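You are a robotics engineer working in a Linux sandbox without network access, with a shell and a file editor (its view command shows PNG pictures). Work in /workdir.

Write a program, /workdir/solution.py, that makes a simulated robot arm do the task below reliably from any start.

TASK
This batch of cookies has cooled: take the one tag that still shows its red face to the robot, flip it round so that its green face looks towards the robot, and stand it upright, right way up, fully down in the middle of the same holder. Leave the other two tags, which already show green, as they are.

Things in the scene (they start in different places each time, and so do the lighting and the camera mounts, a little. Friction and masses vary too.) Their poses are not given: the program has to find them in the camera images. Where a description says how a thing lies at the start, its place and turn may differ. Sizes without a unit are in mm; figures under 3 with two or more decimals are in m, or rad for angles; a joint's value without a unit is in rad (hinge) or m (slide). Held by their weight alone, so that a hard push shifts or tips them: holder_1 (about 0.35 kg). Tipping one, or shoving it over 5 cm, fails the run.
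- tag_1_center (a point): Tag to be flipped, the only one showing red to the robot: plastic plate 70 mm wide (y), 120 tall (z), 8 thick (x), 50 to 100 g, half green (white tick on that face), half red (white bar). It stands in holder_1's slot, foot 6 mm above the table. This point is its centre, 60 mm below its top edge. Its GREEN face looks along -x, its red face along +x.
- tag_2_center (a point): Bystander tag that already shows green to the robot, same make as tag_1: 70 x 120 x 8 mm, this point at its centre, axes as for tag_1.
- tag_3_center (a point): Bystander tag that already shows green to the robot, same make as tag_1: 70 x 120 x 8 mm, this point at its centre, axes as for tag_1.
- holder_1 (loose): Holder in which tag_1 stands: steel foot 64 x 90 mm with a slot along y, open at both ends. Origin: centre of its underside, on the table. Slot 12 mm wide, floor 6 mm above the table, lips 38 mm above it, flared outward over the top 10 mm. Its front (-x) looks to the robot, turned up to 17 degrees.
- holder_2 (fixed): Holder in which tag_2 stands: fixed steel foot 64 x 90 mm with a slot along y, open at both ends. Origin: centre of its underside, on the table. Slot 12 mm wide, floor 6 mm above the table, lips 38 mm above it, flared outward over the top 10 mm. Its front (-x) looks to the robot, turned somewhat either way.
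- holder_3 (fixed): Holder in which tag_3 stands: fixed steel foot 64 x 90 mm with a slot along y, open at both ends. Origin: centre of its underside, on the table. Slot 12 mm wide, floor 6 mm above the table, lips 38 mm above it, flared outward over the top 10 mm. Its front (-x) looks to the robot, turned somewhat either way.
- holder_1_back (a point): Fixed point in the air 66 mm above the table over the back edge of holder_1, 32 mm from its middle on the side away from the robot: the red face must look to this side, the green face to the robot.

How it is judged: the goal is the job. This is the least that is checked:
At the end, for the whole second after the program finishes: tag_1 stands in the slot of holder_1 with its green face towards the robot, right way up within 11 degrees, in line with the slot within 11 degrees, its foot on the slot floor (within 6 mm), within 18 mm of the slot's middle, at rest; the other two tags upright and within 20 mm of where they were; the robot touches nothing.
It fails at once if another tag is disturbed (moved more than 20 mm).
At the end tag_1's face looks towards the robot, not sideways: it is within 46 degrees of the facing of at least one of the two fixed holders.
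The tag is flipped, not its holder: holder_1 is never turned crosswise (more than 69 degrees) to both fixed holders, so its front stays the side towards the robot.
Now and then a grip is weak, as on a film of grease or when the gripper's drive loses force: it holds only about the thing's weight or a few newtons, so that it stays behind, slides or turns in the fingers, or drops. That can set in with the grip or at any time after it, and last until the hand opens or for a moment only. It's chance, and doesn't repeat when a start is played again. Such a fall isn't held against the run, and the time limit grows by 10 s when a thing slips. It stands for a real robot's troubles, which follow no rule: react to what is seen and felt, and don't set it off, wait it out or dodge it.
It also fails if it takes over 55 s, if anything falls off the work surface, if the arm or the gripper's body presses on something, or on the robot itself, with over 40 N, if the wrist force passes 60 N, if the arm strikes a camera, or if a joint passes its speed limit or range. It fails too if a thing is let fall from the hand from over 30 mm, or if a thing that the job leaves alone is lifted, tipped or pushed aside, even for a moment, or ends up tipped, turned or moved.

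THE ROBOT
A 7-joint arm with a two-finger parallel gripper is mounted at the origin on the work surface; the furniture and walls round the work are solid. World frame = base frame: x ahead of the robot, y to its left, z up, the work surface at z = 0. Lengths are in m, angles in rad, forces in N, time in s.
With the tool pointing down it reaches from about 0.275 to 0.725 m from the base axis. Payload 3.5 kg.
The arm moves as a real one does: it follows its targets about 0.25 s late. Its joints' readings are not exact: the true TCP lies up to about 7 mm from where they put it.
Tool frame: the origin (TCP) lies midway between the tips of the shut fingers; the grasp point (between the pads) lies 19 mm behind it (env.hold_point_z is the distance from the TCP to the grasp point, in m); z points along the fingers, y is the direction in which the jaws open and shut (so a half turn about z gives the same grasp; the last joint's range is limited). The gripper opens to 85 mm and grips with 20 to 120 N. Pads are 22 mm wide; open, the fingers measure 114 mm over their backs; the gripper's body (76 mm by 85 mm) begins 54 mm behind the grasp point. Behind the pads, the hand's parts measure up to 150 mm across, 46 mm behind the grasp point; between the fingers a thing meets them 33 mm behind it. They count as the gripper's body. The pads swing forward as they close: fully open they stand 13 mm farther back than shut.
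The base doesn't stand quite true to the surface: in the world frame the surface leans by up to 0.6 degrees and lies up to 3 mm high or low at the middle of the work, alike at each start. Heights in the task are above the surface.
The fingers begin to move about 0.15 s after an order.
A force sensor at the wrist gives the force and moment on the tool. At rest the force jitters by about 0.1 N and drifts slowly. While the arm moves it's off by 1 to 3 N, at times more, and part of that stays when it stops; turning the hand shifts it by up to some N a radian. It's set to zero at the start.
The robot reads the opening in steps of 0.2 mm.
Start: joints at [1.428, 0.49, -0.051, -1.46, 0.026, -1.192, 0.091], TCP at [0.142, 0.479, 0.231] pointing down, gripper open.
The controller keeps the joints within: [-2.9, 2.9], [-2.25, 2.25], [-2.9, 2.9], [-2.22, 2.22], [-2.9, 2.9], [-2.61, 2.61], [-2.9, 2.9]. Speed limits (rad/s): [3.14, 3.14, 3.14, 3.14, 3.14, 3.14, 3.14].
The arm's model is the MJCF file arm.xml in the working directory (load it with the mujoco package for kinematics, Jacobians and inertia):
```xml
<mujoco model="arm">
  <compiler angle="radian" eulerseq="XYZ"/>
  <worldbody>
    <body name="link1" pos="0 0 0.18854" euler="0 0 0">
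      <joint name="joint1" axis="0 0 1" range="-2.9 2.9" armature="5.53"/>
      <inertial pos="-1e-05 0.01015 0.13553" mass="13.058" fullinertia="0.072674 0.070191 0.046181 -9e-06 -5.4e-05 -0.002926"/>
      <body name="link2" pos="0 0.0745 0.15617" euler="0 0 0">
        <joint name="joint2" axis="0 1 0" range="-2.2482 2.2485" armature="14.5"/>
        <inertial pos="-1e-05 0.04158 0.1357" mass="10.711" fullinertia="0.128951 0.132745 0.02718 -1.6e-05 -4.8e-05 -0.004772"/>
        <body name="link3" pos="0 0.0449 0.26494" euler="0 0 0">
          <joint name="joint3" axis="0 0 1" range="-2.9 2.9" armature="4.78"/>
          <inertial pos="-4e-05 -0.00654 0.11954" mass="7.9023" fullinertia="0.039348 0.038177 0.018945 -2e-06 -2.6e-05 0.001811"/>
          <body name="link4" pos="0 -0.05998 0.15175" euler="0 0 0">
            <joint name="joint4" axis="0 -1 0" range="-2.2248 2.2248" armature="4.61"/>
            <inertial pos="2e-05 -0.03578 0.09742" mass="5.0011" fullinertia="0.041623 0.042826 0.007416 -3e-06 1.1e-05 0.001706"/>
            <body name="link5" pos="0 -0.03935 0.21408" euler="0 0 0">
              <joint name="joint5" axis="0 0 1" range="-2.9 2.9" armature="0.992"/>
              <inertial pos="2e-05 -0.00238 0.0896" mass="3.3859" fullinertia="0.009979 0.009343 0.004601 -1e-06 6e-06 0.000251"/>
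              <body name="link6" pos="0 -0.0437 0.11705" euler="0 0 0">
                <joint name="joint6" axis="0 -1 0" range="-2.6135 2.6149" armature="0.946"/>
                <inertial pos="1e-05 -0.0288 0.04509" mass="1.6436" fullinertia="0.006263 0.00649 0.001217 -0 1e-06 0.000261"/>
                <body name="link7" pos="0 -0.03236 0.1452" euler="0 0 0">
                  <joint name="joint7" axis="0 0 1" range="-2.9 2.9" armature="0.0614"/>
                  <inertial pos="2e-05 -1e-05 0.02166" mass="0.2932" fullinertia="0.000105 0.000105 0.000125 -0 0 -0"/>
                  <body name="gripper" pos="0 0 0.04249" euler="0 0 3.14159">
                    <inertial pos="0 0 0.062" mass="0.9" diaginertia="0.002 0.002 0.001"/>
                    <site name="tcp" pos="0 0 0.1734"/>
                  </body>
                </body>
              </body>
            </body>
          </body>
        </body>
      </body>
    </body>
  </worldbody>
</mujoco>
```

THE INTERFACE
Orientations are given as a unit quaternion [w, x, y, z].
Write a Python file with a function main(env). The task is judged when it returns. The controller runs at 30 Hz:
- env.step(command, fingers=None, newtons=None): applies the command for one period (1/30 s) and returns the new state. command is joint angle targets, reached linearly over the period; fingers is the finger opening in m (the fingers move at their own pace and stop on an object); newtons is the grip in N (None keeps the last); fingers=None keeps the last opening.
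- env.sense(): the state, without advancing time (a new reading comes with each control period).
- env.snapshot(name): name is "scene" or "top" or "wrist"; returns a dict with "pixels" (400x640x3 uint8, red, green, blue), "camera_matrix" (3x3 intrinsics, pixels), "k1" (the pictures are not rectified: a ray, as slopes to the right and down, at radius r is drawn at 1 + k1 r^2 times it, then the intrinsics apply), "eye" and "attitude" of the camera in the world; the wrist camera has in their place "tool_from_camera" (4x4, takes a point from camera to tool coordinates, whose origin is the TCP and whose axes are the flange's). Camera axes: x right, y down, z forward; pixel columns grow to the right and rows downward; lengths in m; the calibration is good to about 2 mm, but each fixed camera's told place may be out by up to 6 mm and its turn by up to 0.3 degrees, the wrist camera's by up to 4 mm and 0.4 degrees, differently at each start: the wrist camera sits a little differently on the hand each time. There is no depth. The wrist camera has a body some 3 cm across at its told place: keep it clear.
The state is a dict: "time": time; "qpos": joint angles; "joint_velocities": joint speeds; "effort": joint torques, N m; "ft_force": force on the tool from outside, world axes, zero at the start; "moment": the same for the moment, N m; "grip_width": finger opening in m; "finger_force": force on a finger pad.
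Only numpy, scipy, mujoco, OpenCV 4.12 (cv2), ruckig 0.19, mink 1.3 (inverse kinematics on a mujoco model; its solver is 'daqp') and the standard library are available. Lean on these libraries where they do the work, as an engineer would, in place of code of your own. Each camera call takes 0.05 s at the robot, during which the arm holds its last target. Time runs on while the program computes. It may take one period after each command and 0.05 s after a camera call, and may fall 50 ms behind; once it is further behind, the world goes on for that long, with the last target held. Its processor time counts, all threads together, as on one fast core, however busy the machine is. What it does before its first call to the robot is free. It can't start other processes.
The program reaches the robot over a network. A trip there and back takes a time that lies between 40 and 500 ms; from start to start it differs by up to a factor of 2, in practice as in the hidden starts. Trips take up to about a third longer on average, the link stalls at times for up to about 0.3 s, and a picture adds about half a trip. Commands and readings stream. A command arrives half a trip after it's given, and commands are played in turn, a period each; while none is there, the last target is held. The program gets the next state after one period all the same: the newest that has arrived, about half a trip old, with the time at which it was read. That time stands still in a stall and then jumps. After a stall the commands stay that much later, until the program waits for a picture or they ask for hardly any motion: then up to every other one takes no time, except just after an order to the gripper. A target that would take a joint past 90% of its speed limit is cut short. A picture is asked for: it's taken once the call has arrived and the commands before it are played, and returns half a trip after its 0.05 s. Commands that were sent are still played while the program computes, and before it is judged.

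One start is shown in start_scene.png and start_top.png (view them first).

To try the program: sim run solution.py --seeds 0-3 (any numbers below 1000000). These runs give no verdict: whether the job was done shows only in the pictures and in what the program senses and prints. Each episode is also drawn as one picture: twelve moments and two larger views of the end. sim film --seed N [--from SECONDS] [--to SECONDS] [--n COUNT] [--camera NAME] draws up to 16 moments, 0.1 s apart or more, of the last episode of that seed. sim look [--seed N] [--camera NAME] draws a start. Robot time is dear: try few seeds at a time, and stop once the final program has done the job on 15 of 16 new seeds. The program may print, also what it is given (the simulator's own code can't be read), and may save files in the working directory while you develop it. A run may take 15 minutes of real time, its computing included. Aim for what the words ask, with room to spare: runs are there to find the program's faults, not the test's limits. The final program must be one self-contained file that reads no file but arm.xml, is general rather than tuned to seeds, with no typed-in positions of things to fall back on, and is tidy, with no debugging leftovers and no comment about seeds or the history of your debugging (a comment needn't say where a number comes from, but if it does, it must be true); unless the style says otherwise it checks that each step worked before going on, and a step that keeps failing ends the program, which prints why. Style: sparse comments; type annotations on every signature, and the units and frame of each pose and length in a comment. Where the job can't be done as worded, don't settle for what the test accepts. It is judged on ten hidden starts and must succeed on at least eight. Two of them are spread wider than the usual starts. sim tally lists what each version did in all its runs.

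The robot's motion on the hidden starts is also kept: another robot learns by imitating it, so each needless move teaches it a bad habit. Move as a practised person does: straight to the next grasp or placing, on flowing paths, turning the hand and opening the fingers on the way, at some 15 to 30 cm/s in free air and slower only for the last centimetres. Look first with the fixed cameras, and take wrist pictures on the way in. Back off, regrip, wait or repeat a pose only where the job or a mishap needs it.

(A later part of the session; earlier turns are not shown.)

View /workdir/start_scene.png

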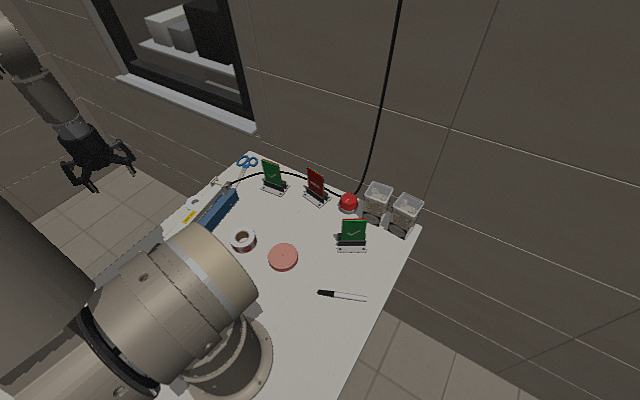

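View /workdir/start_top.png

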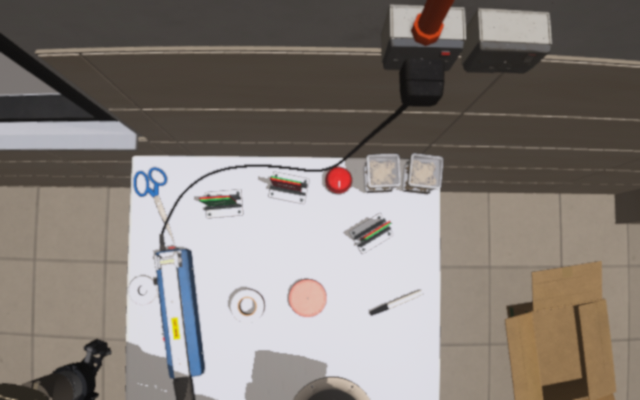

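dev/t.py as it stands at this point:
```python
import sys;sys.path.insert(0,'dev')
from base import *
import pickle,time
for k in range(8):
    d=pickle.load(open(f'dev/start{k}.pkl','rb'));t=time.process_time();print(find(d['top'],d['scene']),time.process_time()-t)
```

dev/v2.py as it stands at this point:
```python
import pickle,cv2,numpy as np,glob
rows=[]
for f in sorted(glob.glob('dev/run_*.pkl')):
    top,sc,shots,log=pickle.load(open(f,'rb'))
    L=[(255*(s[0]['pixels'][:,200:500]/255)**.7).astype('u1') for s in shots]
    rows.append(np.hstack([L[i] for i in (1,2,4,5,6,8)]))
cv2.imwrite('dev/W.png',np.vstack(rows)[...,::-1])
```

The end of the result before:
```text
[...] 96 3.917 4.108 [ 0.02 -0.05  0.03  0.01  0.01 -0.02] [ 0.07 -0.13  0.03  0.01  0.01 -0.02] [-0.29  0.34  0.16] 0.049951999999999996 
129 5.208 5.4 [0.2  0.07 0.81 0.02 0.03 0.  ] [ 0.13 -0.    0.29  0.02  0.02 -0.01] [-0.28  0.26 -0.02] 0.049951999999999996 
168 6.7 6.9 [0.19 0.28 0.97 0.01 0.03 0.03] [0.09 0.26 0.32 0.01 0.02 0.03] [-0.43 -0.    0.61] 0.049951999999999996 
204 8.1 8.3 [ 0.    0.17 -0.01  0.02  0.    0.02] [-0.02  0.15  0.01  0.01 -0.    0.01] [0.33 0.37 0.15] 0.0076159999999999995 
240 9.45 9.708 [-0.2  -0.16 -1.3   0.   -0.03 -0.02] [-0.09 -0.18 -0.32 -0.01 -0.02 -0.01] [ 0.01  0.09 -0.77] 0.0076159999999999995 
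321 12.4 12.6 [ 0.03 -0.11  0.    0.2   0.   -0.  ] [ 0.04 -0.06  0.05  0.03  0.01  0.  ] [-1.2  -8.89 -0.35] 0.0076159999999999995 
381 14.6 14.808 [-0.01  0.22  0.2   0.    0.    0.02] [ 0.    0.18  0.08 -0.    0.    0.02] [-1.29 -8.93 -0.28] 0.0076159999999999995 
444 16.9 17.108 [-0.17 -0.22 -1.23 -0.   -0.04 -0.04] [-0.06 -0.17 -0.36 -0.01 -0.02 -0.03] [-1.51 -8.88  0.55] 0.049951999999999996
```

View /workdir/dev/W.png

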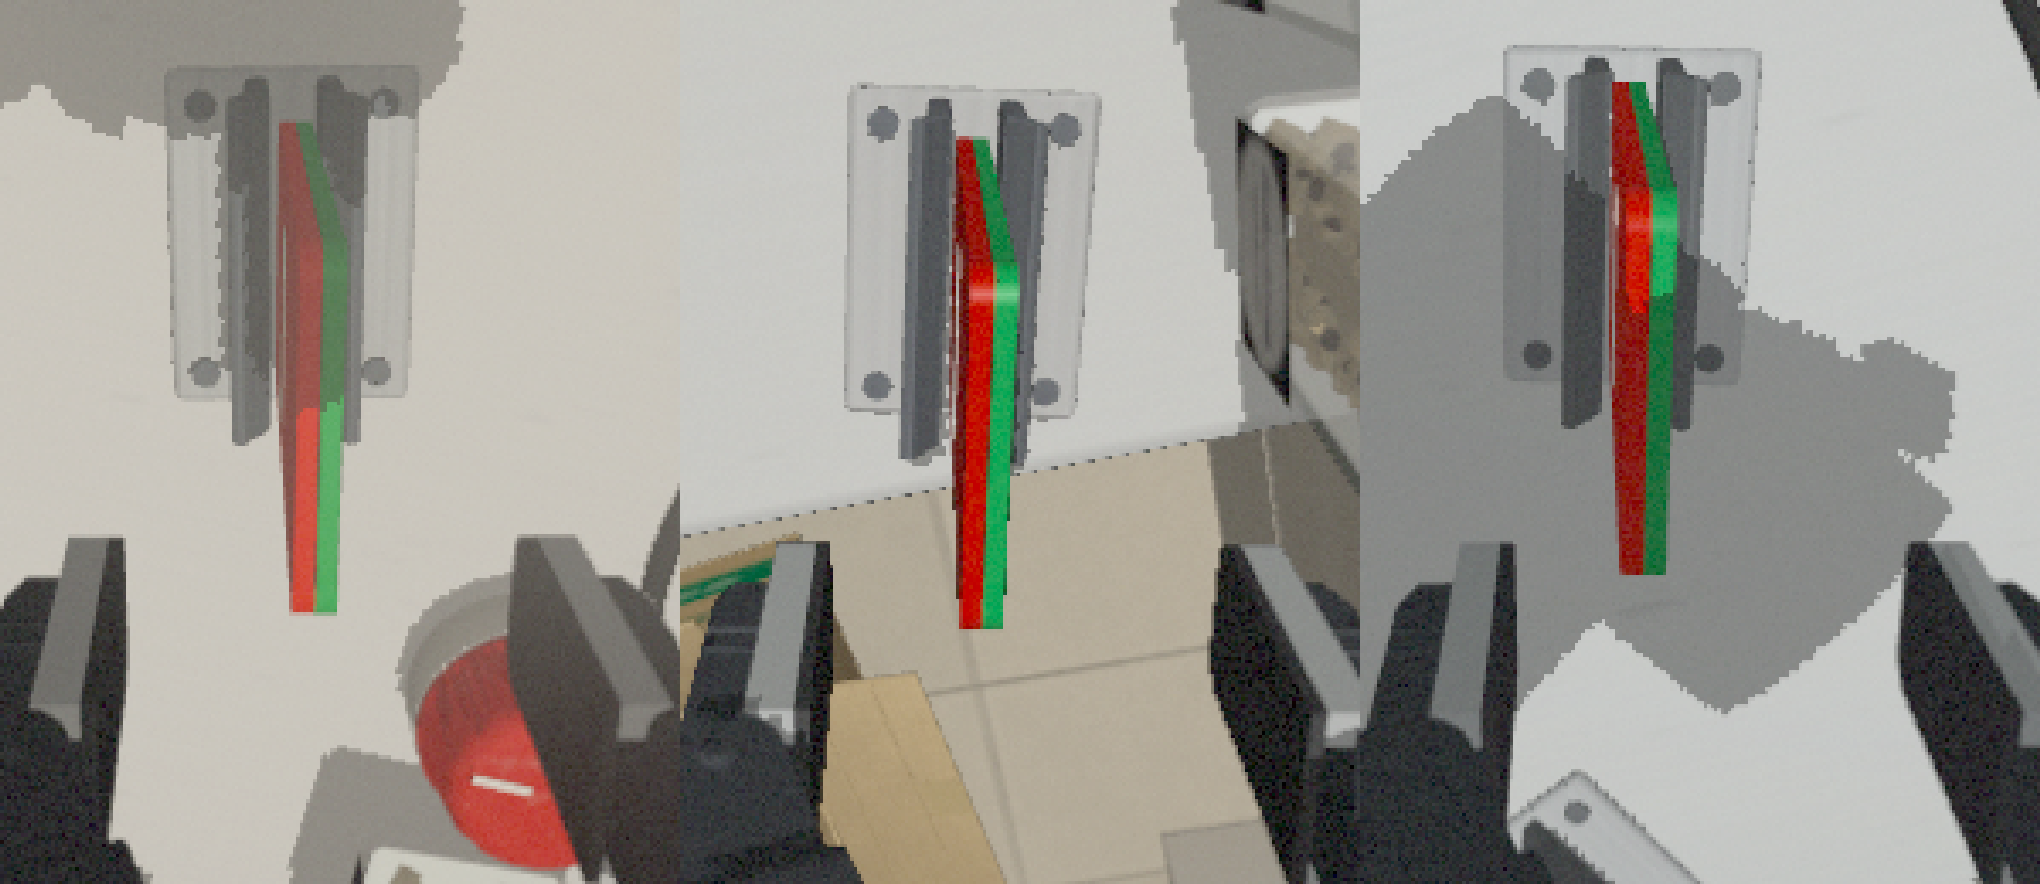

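```bash
cd /workdir; cat > dev/vision.py <<'E'
"""Flip the one red-facing tag in its holder so that it shows green to the robot.

Units are m, rad, N and s. A pose is a 4x4 matrix, in the world frame unless noted.
Tag frame: origin at the middle of its foot, red face along +x, z up.
Holder frame: origin at the middle of the slot floor, slot along y, +x away from the robot.
"""
from __future__ import annotations

from collections.abc import Callable, Sequence
from dataclasses import dataclass
from typing import Any

import cv2
import mink
import mujoco
import numpy as np
import ruckig
from scipy.interpolate import BPoly
from scipy.optimize import least_squares
from scipy.spatial.transform import Rotation

Array = np.ndarray

PERIOD = 1 / 30  # s
TAG_HALF_THICKNESS, TAG_HALF_WIDTH, TAG_HEIGHT = 0.004, 0.035, 0.120  # m, tag frame
TAG_CORNER = 0.006  # m, radius of the top corners
SLOT_FLOOR = 0.006  # m above the table
SLOT_DEPTH = 0.032  # m, from the slot floor to the lips
SCREWS = np.array([[x, y] for x in (-0.024, 0.024) for y in (-0.037, 0.037)])  # m, holder frame
PAD_HALF_WIDTH, PAD_THICKNESS, OPEN_PAD_TIP = 0.011, 0.007, -0.013  # m, tool x, y and z


class Failure(Exception):
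    """A step that can't be completed."""


def make_pose(position: Sequence[float], rotvec: Sequence[float] = (0, 0, 0)) -> Array:
    """Pose from a position (m) and a rotation vector (rad) in the same frame."""
    pose = np.eye(4)
    pose[:3, :3] = cv2.Rodrigues(np.array(rotvec, float))[0]
    pose[:3, 3] = position
    return pose


def transform(pose: Array, points: Array) -> Array:
    """Take points (m) from the pose's own frame to its parent frame."""
    return points @ pose[:3, :3].T + pose[:3, 3]


def heading(pose: Array) -> float:
    """Angle (rad) of the pose's x axis about its parent frame's z."""
    return float(np.arctan2(pose[1, 0], pose[0, 0]))


def sample(image: Array, pixels: Array) -> Array:
    """Interpolate an image at a 2-D grid of (column, row) positions."""
    return cv2.remap(image, pixels.astype(np.float32), None, cv2.INTER_LINEAR, borderMode=cv2.BORDER_REPLICATE)


@dataclass
class View:
    shot: dict[str, Any]
    camera: Array  # camera pose in the view's frame (world or tool), m

    @classmethod
    def fixed(cls, shot: dict[str, Any]) -> View:
        return cls(shot, make_pose(shot["eye"], Rotation.from_quat(shot["attitude"], scalar_first=True).as_rotvec()))

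    def project(self, points: Array) -> Array:
        """Pixel positions of points given in the view's frame (m)."""
        local = (points - self.camera[:3, 3]) @ self.camera[:3, :3]
        slopes = local[..., :2] / local[..., 2:]
        slopes *= 1 + self.shot["k1"] * (slopes ** 2).sum(-1, keepdims=True)
        matrix = self.shot["camera_matrix"]
        return slopes * np.diag(matrix)[:2] + matrix[:2, 2]

    def redness(self) -> Array:
        """Image that is positive on red and negative on green, whatever the shading."""
        rgb = cv2.GaussianBlur(self.shot["pixels"].astype(np.float32), (0, 0), 0.7)
        return (rgb[..., 0] - rgb[..., 1]) / (rgb[..., 0] + rgb[..., 1] + 30)

    def darkness(self) -> Array:
        """Image whose steps are brightness ratios, so shadows don't weaken them."""
        grey = cv2.cvtColor(self.shot["pixels"], cv2.COLOR_RGB2GRAY).astype(np.float32)
        return -np.log(cv2.GaussianBlur(grey, (0, 0), 0.7) + 25)


def find_red_tag(top: View, scene: View) -> Array:
    """Rough world pose (m) of the tag that shows red to the robot, from the fixed cameras."""
    cell = 0.002  # m
    x, y = np.meshgrid(np.arange(0.25, 0.70, cell), np.arange(-0.45, 0.45, cell), indexing="ij")  # m, the arm's reach
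    plane = np.stack([x, y, np.full_like(x, SLOT_FLOOR + TAG_HEIGHT)], -1)
    rgb = sample(top.shot["pixels"].astype(np.float32), top.project(plane))
    colour = rgb[..., 0] - rgb[..., 1]
    # From above, its top edge is a red stripe with a green one just behind.
    seam = np.sqrt(np.maximum(np.roll(colour, 1, 0), 0) * np.maximum(-np.roll(colour, -1, 0), 0))
    cells = np.argwhere(seam > 0.25 * seam.max())
    centres, weights = plane[tuple(cells.T)], seam[tuple(cells.T)]
    face = np.array([[-TAG_HALF_THICKNESS, a, b] for a in np.linspace(-0.02, 0.02, 5) for b in (0.08, 0.09, 0.1)])
    redness = scene.redness()
    for _ in range(3):
        if not len(centres):
            break
        near = np.linalg.norm(centres[:, None] - centres, axis=-1) < TAG_HALF_WIDTH + cell
        seed = centres[(near @ weights).argmax()]
        member = np.linalg.norm(centres - seed, axis=-1) < 1.5 * TAG_HALF_WIDTH
        if member.sum() < 15:
            break
        middle = np.average(centres[member], axis=0, weights=weights[member])
        along = np.linalg.eigh(np.cov(centres[member, :2].T, aweights=weights[member]))[1][:, 1]
        tag = make_pose([middle[0], middle[1], SLOT_FLOOR], [0, 0, np.arctan(-along[0] / along[1])])
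        if np.median(sample(redness, scene.project(transform(tag, face))[None])) > 0.1:
            return tag
        centres, weights = centres[~member], weights[~member]
    raise Failure("no tag shows red to the robot")


def edge(start: Sequence[float], end: Sequence[float], rising: Sequence[float], layer: int, count: int) -> Array:
    """Samples of a model edge (m, model frame), across which an image layer rises towards `rising`.

    Each row holds the point, the edge's direction, the rising direction and the layer.
    """
    along = np.subtract(end, start) / np.linalg.norm(np.subtract(end, start))
    return np.hstack([np.linspace(start, end, count), np.tile([*along, *rising, layer], (count, 1))])


def fit_edges(view: View, layers: Sequence[Array], model: Callable[[Array], Array], guess: Array,
              spread: Sequence[float], reaches: Sequence[int]) -> tuple[Array, float]:
    """Pose (view's frame, m) that puts a model's edges on the picture's, and the share that matched.

    `spread` is the guess's uncertainty (3 m, 3 rad, model frame); `reaches` are search ranges in pixels.
    """
    def place(change: Array) -> Array:
        return guess @ make_pose(change[:3] * spread[:3], change[3:] * spread[3:])

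    def misfit(change: Array) -> Array:
        return ((view.project(transform(place(change), edges[:, :3])) - targets) * normals).sum(1)

    change = np.zeros(6)
    for reach in reaches:
        pose = place(change)
        edges = model(pose)
        at, along, rising = (view.project(transform(pose, edges[:, :3] + 1e-4 * step))
                             for step in (0, edges[:, 3:6], edges[:, 6:9]))
        normals = (along - at)[:, ::-1] * [1, -1]
        normals *= np.sign((normals * (rising - at)).sum(1, keepdims=True)) / np.linalg.norm(normals, axis=1, keepdims=True)
        offsets = np.arange(-reach - 1, reach + 1.1, 0.25)
        lines = at[:, None] + offsets[:, None] * normals[:, None]
        rows = np.arange(len(edges))
        profiles = np.array([sample(layer, lines) for layer in layers])[edges[:, 9].astype(int), rows]
        steps = profiles[:, 8:] - profiles[:, :-8]
        best = steps.argmax(1)
        targets = lines[rows, best + 4]
        seen = (steps[rows, best] > 0.08) & ((targets > 1) & (targets < np.array(layers[0].shape[::-1]) - 2)).all(1)
        scale = max(0.7, reach / 4)
        change = least_squares(lambda c: np.concatenate([seen * misfit(c) / scale, 0.5 * c]),
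                               change, loss="cauchy", max_nfev=6).x
    return place(change), float(np.mean(seen & (np.abs(misfit(change)) < 1.5)))


def locate_wrist_camera(shot: dict[str, Any], opening: float) -> Array:
    """Camera pose in the tool frame (m), corrected by where it sees the fully open pads."""
    told = shot["tool_from_camera"]
    half, tip = PAD_HALF_WIDTH, OPEN_PAD_TIP
    outline = []
    for side in (-1, 1):
        y = side * opening / 2
        outline += [edge([half, y + side * 0.001, tip], [half, y + side * (PAD_THICKNESS - 0.001), tip], [0, 0, -1], 0, 8),
                    edge([half - 0.003, y, tip], [0.003 - half, y, tip], [0, 0, -1], 0, 10),
                    edge([-half, y, tip - 0.003], [-half, y, tip - 0.025], [1, 0, 0], 0, 10)]
    view = View(shot, told)
    shift, matched = fit_edges(view, [view.darkness()], lambda _: np.vstack(outline), np.eye(4),
                               [0.003] * 3 + [0.003] * 3, (14, 8, 4, 2))
    print('cam',shift[:3,3]*1000,matched)
    return np.linalg.inv(shift) @ told if matched > 0.5 else told


def tag_edges(eye: Array) -> Array:
    """The edges of a tag's rim that show from `eye` (m, tag frame). Layers: redness, red, green."""
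    side, end = np.sign(eye[:2])
    half, y, top, flat = TAG_HALF_THICKNESS, end * TAG_HALF_WIDTH, TAG_HEIGHT, TAG_HALF_WIDTH - TAG_CORNER
    corner = np.array([0, -end * flat, top - TAG_CORNER])
    sight = (corner - eye)[1:] / np.linalg.norm((corner - eye)[1:])
    outward = end * np.array([0, sight[1], -sight[0]])
    horizon = corner + TAG_CORNER * outward
    edges = []
    for x, rising, layer in ((0, [1, 0, 0], 0), (-side * half, [side, 0, 0], 1 if side < 0 else 2)):
        edges += [edge([x, -flat, top], [x, flat, top], rising, layer, 20),
                  edge([x, y, 0.005], [x, y, top - TAG_CORNER], rising, layer, 20)]
    for sign, layer in ((1, 1), (-1, 2)):
        inner, outer = np.array([[0.3 * sign * half, 0, 0], [0.7 * sign * half, 0, 0]])
        edges += [edge(inner + [0, y, 0], outer + [0, y, 0], [0, 0, 1], layer, 4),
                  edge(inner + horizon, outer + horizon, -outward, layer, 4)]
    return np.vstack(edges)


def fit_tag(view: View, guess: Array, spread: Sequence[float]) -> tuple[Array, float]:
    """Tag pose (view's frame, m) near a guess, and the share of its edges that matched."""
    redness = view.redness()
    layers = [redness, np.maximum(redness, 0), np.maximum(-redness, 0)]
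    return fit_edges(view, layers, lambda pose: tag_edges(transform(np.linalg.inv(pose), view.camera[:3, 3])),
                     guess, spread, (36, 24, 24, 12, 6, 3))


def fit_holder(view: View, guess: Array, turn: float) -> Array | None:
    """Holder pose (world, m) within `turn` rad of a guess, found by its four screw heads."""
    cell, size, shift = 0.0005, 160, 44  # m; the map's half size and the search range, in cells
    x, y = np.mgrid[-size:size + 1, -size:size + 1] * cell
    dark = sample(view.darkness(), view.project(transform(guess, np.stack([x, y, 0 * x], -1))))
    inner = cv2.GaussianBlur(dark, (0, 0), 0.0015 / cell)
    blurred = cv2.GaussianBlur(dark, (0, 0), 0.0005 / cell)
    ring = [np.rint(0.006 / cell * np.array([np.cos(a), np.sin(a)])).astype(int) for a in np.arange(8) * np.pi / 4]
    spot = np.mean([np.clip(inner - np.roll(blurred, tuple(step), (0, 1)), -0.4, 0.3) for step in ring], axis=0)
    spot = np.maximum(spot, 0)
    angles = np.arange(-turn, turn, 0.005)
    window = (2 * shift + 1,) * 2
    scores = np.array([sum(cv2.getRectSubPix(spot, window, tuple(size + screw[::-1] / cell))
                           for screw in SCREWS @ make_pose([0, 0, 0], [0, 0, angle])[:2, :2].T) for angle in angles])
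    k, i, j = np.unravel_index(scores.argmax(), scores.shape)
    DEBUG.append((dark,spot,scores.max()))
    if scores[k, i, j] < 0.4:
        return None
    return guess @ make_pose([(i - shift) * cell, (j - shift) * cell, 0], [0, 0, angles[k]])
DEBUG=[]
E
cat > dev/t.py <<'E'
import sys;sys.path.insert(0,'dev')
from vision import *
import pickle,time,glob
np.set_printoptions(precision=2,suppress=True,linewidth=200)
m=mujoco.MjModel.from_xml_path('arm.xml');D=mujoco.MjData(m)
def fk(q):
    D.qpos[:]=q;mujoco.mj_kinematics(m,D);T=np.eye(4);T[:3,:3]=D.site_xmat.reshape(3,3);T[:3,3]=D.site_xpos[0];return T
def sh(T): return np.r_[T[:3,3]*1000,Rotation.from_matrix(T[:3,:3]).as_euler('ZYX',degrees=True)]
cams=[];ims=[]
for k in range(8):
    d=pickle.load(open(f'dev/start{k}.pkl','rb'));t=time.process_time();T=find_red_tag(View.fixed(d['top']),View.fixed(d['scene']))
    c=locate_wrist_camera(d['wrist'],d['state']['grip_width']);cams.append((T,c));print(sh(T),time.process_time()-t)
    im=cv2.resize(d['wrist']['pixels'],None,fx=4,fy=4,interpolation=cv2.INTER_NEAREST);v=View(d['wrist'],c)
    for s in (-1,1):
        P=np.array([[.011,s*.0497,-.013],[.011,s*.0427,-.013],[-.011,s*.0427,-.013],[-.011,s*.0427,-.05]])
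        cv2.polylines(im,[((v.project(P)+.5)*4).astype('i4')],False,(255,0,0))
    ims.append(np.hstack([im[1020:1500,860:1100],im[1020:1500,1800:2140]]))
cv2.imwrite('dev/T.png',np.vstack([np.hstack(ims[:3]),np.hstack(ims[3:6])])[...,::-1])
rows=[]
for f in sorted(glob.glob('dev/run_*.pkl')):
    top,sc,shots,log=pickle.load(open(f,'rb'))
    T=find_red_tag(View.fixed(top),View.fixed(sc));c=min(cams,key=lambda a:np.linalg.norm(a[0][:3,3]-T[:3,3]))[1]
    print(f,sh(T));row=[]
    for i in (1,2,4,5,6,7,8):
        s,b,a,n=shots[i];tool=fk(a['qpos']);v=View(s,tool@c);t=time.process_time()
        if i in(5,6,7): g=tool@inh
        elif i==8: g=T@make_pose([0,0,0],[0,0,np.pi])
        else: g=T
        P,q=fit_tag(v,g,[.008,.008,.006,.015,.02,.05]);t1=time.process_time()
        if i==1: T=P;H0=make_pose(P[:3,3],[0,0,heading(P)])
        if i==4: inh=np.linalg.inv(tool)@P
        H=fit_holder(v,H0,.15)
        print(i,sh(P),round(q,2),'tool',sh(np.linalg.inv(tool)@P),'H',None if H is None else sh(H)[:4],round(DEBUG[-1][2],2),round(t1-t,3),round(time.process_time()-t1,3))
        im=cv2.resize(s['pixels'],None,fx=2,fy=2,interpolation=cv2.INTER_NEAREST)
        for p in v.project(transform(P,tag_edges(transform(np.linalg.inv(P),v.camera[:3,3]))[:,:3])): cv2.circle(im,((p+.5)*2).astype(int),1,(255,255,0),-1)
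        if H is not None:
            for p in v.project(transform(H,np.c_[SCREWS,np.zeros(4)])): cv2.circle(im,((p+.5)*2).astype(int),2,(0,255,255),-1)
        row.append(im[200:,560:820])
    rows.append(np.hstack(row))
cv2.imwrite('dev/W.png',np.vstack(rows)[...,::-1])
cv2.imwrite('dev/H.png',np.vstack([np.hstack([np.clip((-d[0]-3.5)*120,0,255) for d in DEBUG[::4]]),np.hstack([d[1]*800 for d in DEBUG[::4]])]).astype('u1'))
E
OMP_NUM_THREADS=1 python dev/t.py
```

View /workdir/dev/W.png

View /workdir/dev/T.png

View /workdir/dev/H.png

```text
cam [-4.57  0.5  -2.14] 0.9107142857142857
[492.4  242.35   6.   -16.45   0.     0.  ] 0.02975557299999998
cam [-5.76 -0.14 -0.68] 0.9107142857142857
[ 477.36 -188.08    6.    -12.16    0.      0.  ] 0.02589697999999996
cam [-3.78 -3.44 -0.83] 0.8571428571428571
[465.15 110.91   6.    14.55   0.     0.  ] 0.021316347000000013
cam [-2.7  -0.58 -2.68] 0.9285714285714286
[468.14 107.99   6.     2.53   0.     0.  ] 0.020402025999999962
cam [-1.47 -0.56  2.64] 0.7321428571428571
[412.   -48.91   6.   -13.6    0.     0.  ] 0.020497533999999984
cam [-3.48  0.5  -3.94] 0.9464285714285714
[444.89 185.63   6.    -4.64   0.     0.  ] 0.021435917000000027
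cam [-0.06  0.33  0.93] 0.9107142857142857
[428.93 139.43   6.    -8.05   0.     0.  ] 0.02023478599999995
cam [-3.24 -1.75 -2.12] 0.9464285714285714
[496.78 181.36   6.    -8.38   0.     0.  ] 0.020609534999999957
dev/run_0.466_0.108.pkl [465.18 110.77   6.    14.52   0.     0.  ]
1 [461.85 108.97  17.17  15.27   0.47  -2.94] 0.75 tool [  1.82  -3.79 157.81  89.74  -0.47 177.05] H [464.04 114.23  17.17  14.41] 0.67 0.021 0.012
2 [465.12 108.06   8.11  17.23  -0.94  -0.6 ] 0.47 tool [ -0.    -1.02 137.1   87.79   0.93 179.39] H [465.   114.49  17.17  14.69] 0.59 0.021 0.012
4 [462.09 105.27   6.52  16.93   1.04  -6.45] 0.64 tool [ -1.46  -4.69  78.52  88.09  -1.07 173.56] H [474.74 107.3   17.17   9.54] 0.53 0.022 0.012
5 [461.76 105.53  54.17  17.16   1.03  -7.01] 0.62 tool [ -1.33  -4.58  77.5   87.85  -1.   172.99] H [459.74 110.98  17.17  12.97] 0.56 0.02 0.011
6 [ 469.94  110.71   53.2  -163.12    1.     -6.35] 0.58 tool [ -1.55  -4.53  78.77  88.16  -1.01 173.65] H [470.   107.57  17.17  13.83] 0.7 0.019 0.014
7 [ 470.09  110.79    7.52 -163.11    1.06   -6.45] 0.6 tool [ -1.48  -4.6   78.52  88.13  -1.05 173.55] H [467.51 105.33  17.17  14.12] 0.67 0.021 0.013
8 [ 477.9   112.27    6.15 -166.54    3.94   -0.5 ] 0.71 tool [ -1.34 -12.93 168.5   91.51  -3.97 179.48] H [471.8  108.57  17.17  14.12] 0.71 0.023 0.013
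dev/run_0.478_-0.186.pkl [ 477.33 -188.16    6.    -12.14    0.      0.  ]
1 [ 476.85 -176.63   15.05  -11.54   -1.59    0.68] 0.79 tool [   8.89   -3.1   159.97   89.57    1.59 -179.31] H [ 481.08 -173.42   15.05  -13.84] 0.77 0.022 0.012
2 [ 480.37 -199.08 -122.62   -8.72   -2.22   -3.28] 0.44 tool [-12.35   4.75 267.91  86.75   2.2  176.73] H [ 480.68 -175.38   15.05  -13.84] 0.68 0.021 0.012
4 [ 473.85 -181.88   16.86  -12.56   -0.28    2.22] 0.53 tool [   3.26   -4.95   68.19   90.56    0.27 -177.77] H [ 482.22 -182.83   15.05   -9.25] 0.72 0.022 0.012
5 [ 473.72 -182.72   59.07  -12.52   -0.09    2.74] 0.56 tool [   2.45   -4.62   72.63   90.51    0.12 -177.26] H [ 479.3  -177.13   15.05  -11.54] 0.66 0.023 0.012
6 [ 481.73 -190.21   63.93  167.71   -0.37    1.92] 0.51 tool [   3.18   -4.62   68.05   90.31    0.36 -178.08] H [ 466.8  -163.36   15.05  -12.4 ] 0.57 0.021 0.012
7 [ 481.69 -189.53   14.87  167.85   -0.31    2.27] 0.54 tool [   2.74   -4.27   71.18   90.14    0.32 -177.72] H [ 465.34 -185.51   15.05  -15.27] 0.54 0.021 0.012
8 [ 480.62 -194.18   19.43  169.91   -0.94   -1.57] 0.71 tool [  7.02  -4.62 155.21  88.06   0.91 178.4 ] H [ 478.92 -199.     15.05  -18.13] 0.55 0.022 0.013
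dev/run_0.492_0.240.pkl [492.3  242.05   6.   -16.53   0.     0.  ]
1 [488.81 260.57  17.66 -14.41  -0.95   0.42] 0.84 tool [  19.2    -8.54  157.36   89.41    0.94 -179.56] H [493.05 258.97  17.66 -16.12] 0.77 0.022 0.012
2 [488.69 258.88  16.5  -14.23  -1.13   0.16] 0.8 tool [  17.36   -8.25  128.79   89.24    1.11 -179.84] H [492.8  258.    17.66 -16.12] 0.71 0.02 0.011
4 [495.34 254.7   18.14  -7.65  -2.29 -22.65] 0.36 tool [ 14.9   -0.52  66.87  82.67   2.3  157.33] H [494.34 251.92  17.66 -11.83] 0.64 0.023 0.012
5 [487.44 202.    71.    -7.73  -2.09 -22.3 ] 0.21 tool [-37.67   5.5   60.69  82.72   2.11 157.72] H [494.85 255.92  17.66 -14.41] 0.61 0.021 0.012
6 [500.74 289.81  72.17 172.26  -0.83 -22.58] 0.28 tool [-50.42   4.49  59.88  82.77   0.84 157.43] H [490.24 238.    17.66 -14.41] 0.68 0.021 0.012
7 [497.14 245.09  33.91 170.89   0.11 -13.53] 0.31 tool [ -6.06  -3.69  52.17  84.1   -0.11 166.49] H [488.57 241.53  17.66  -9.25] 0.65 0.021 0.012
8 [506.54 273.01 117.81 166.47   0.62  -0.33] 0.0 tool [-35.86  -5.52  56.81  88.52  -0.63 179.64] H [491.57 237.15  17.66 -15.26] 0.69 0.021 0.012
```

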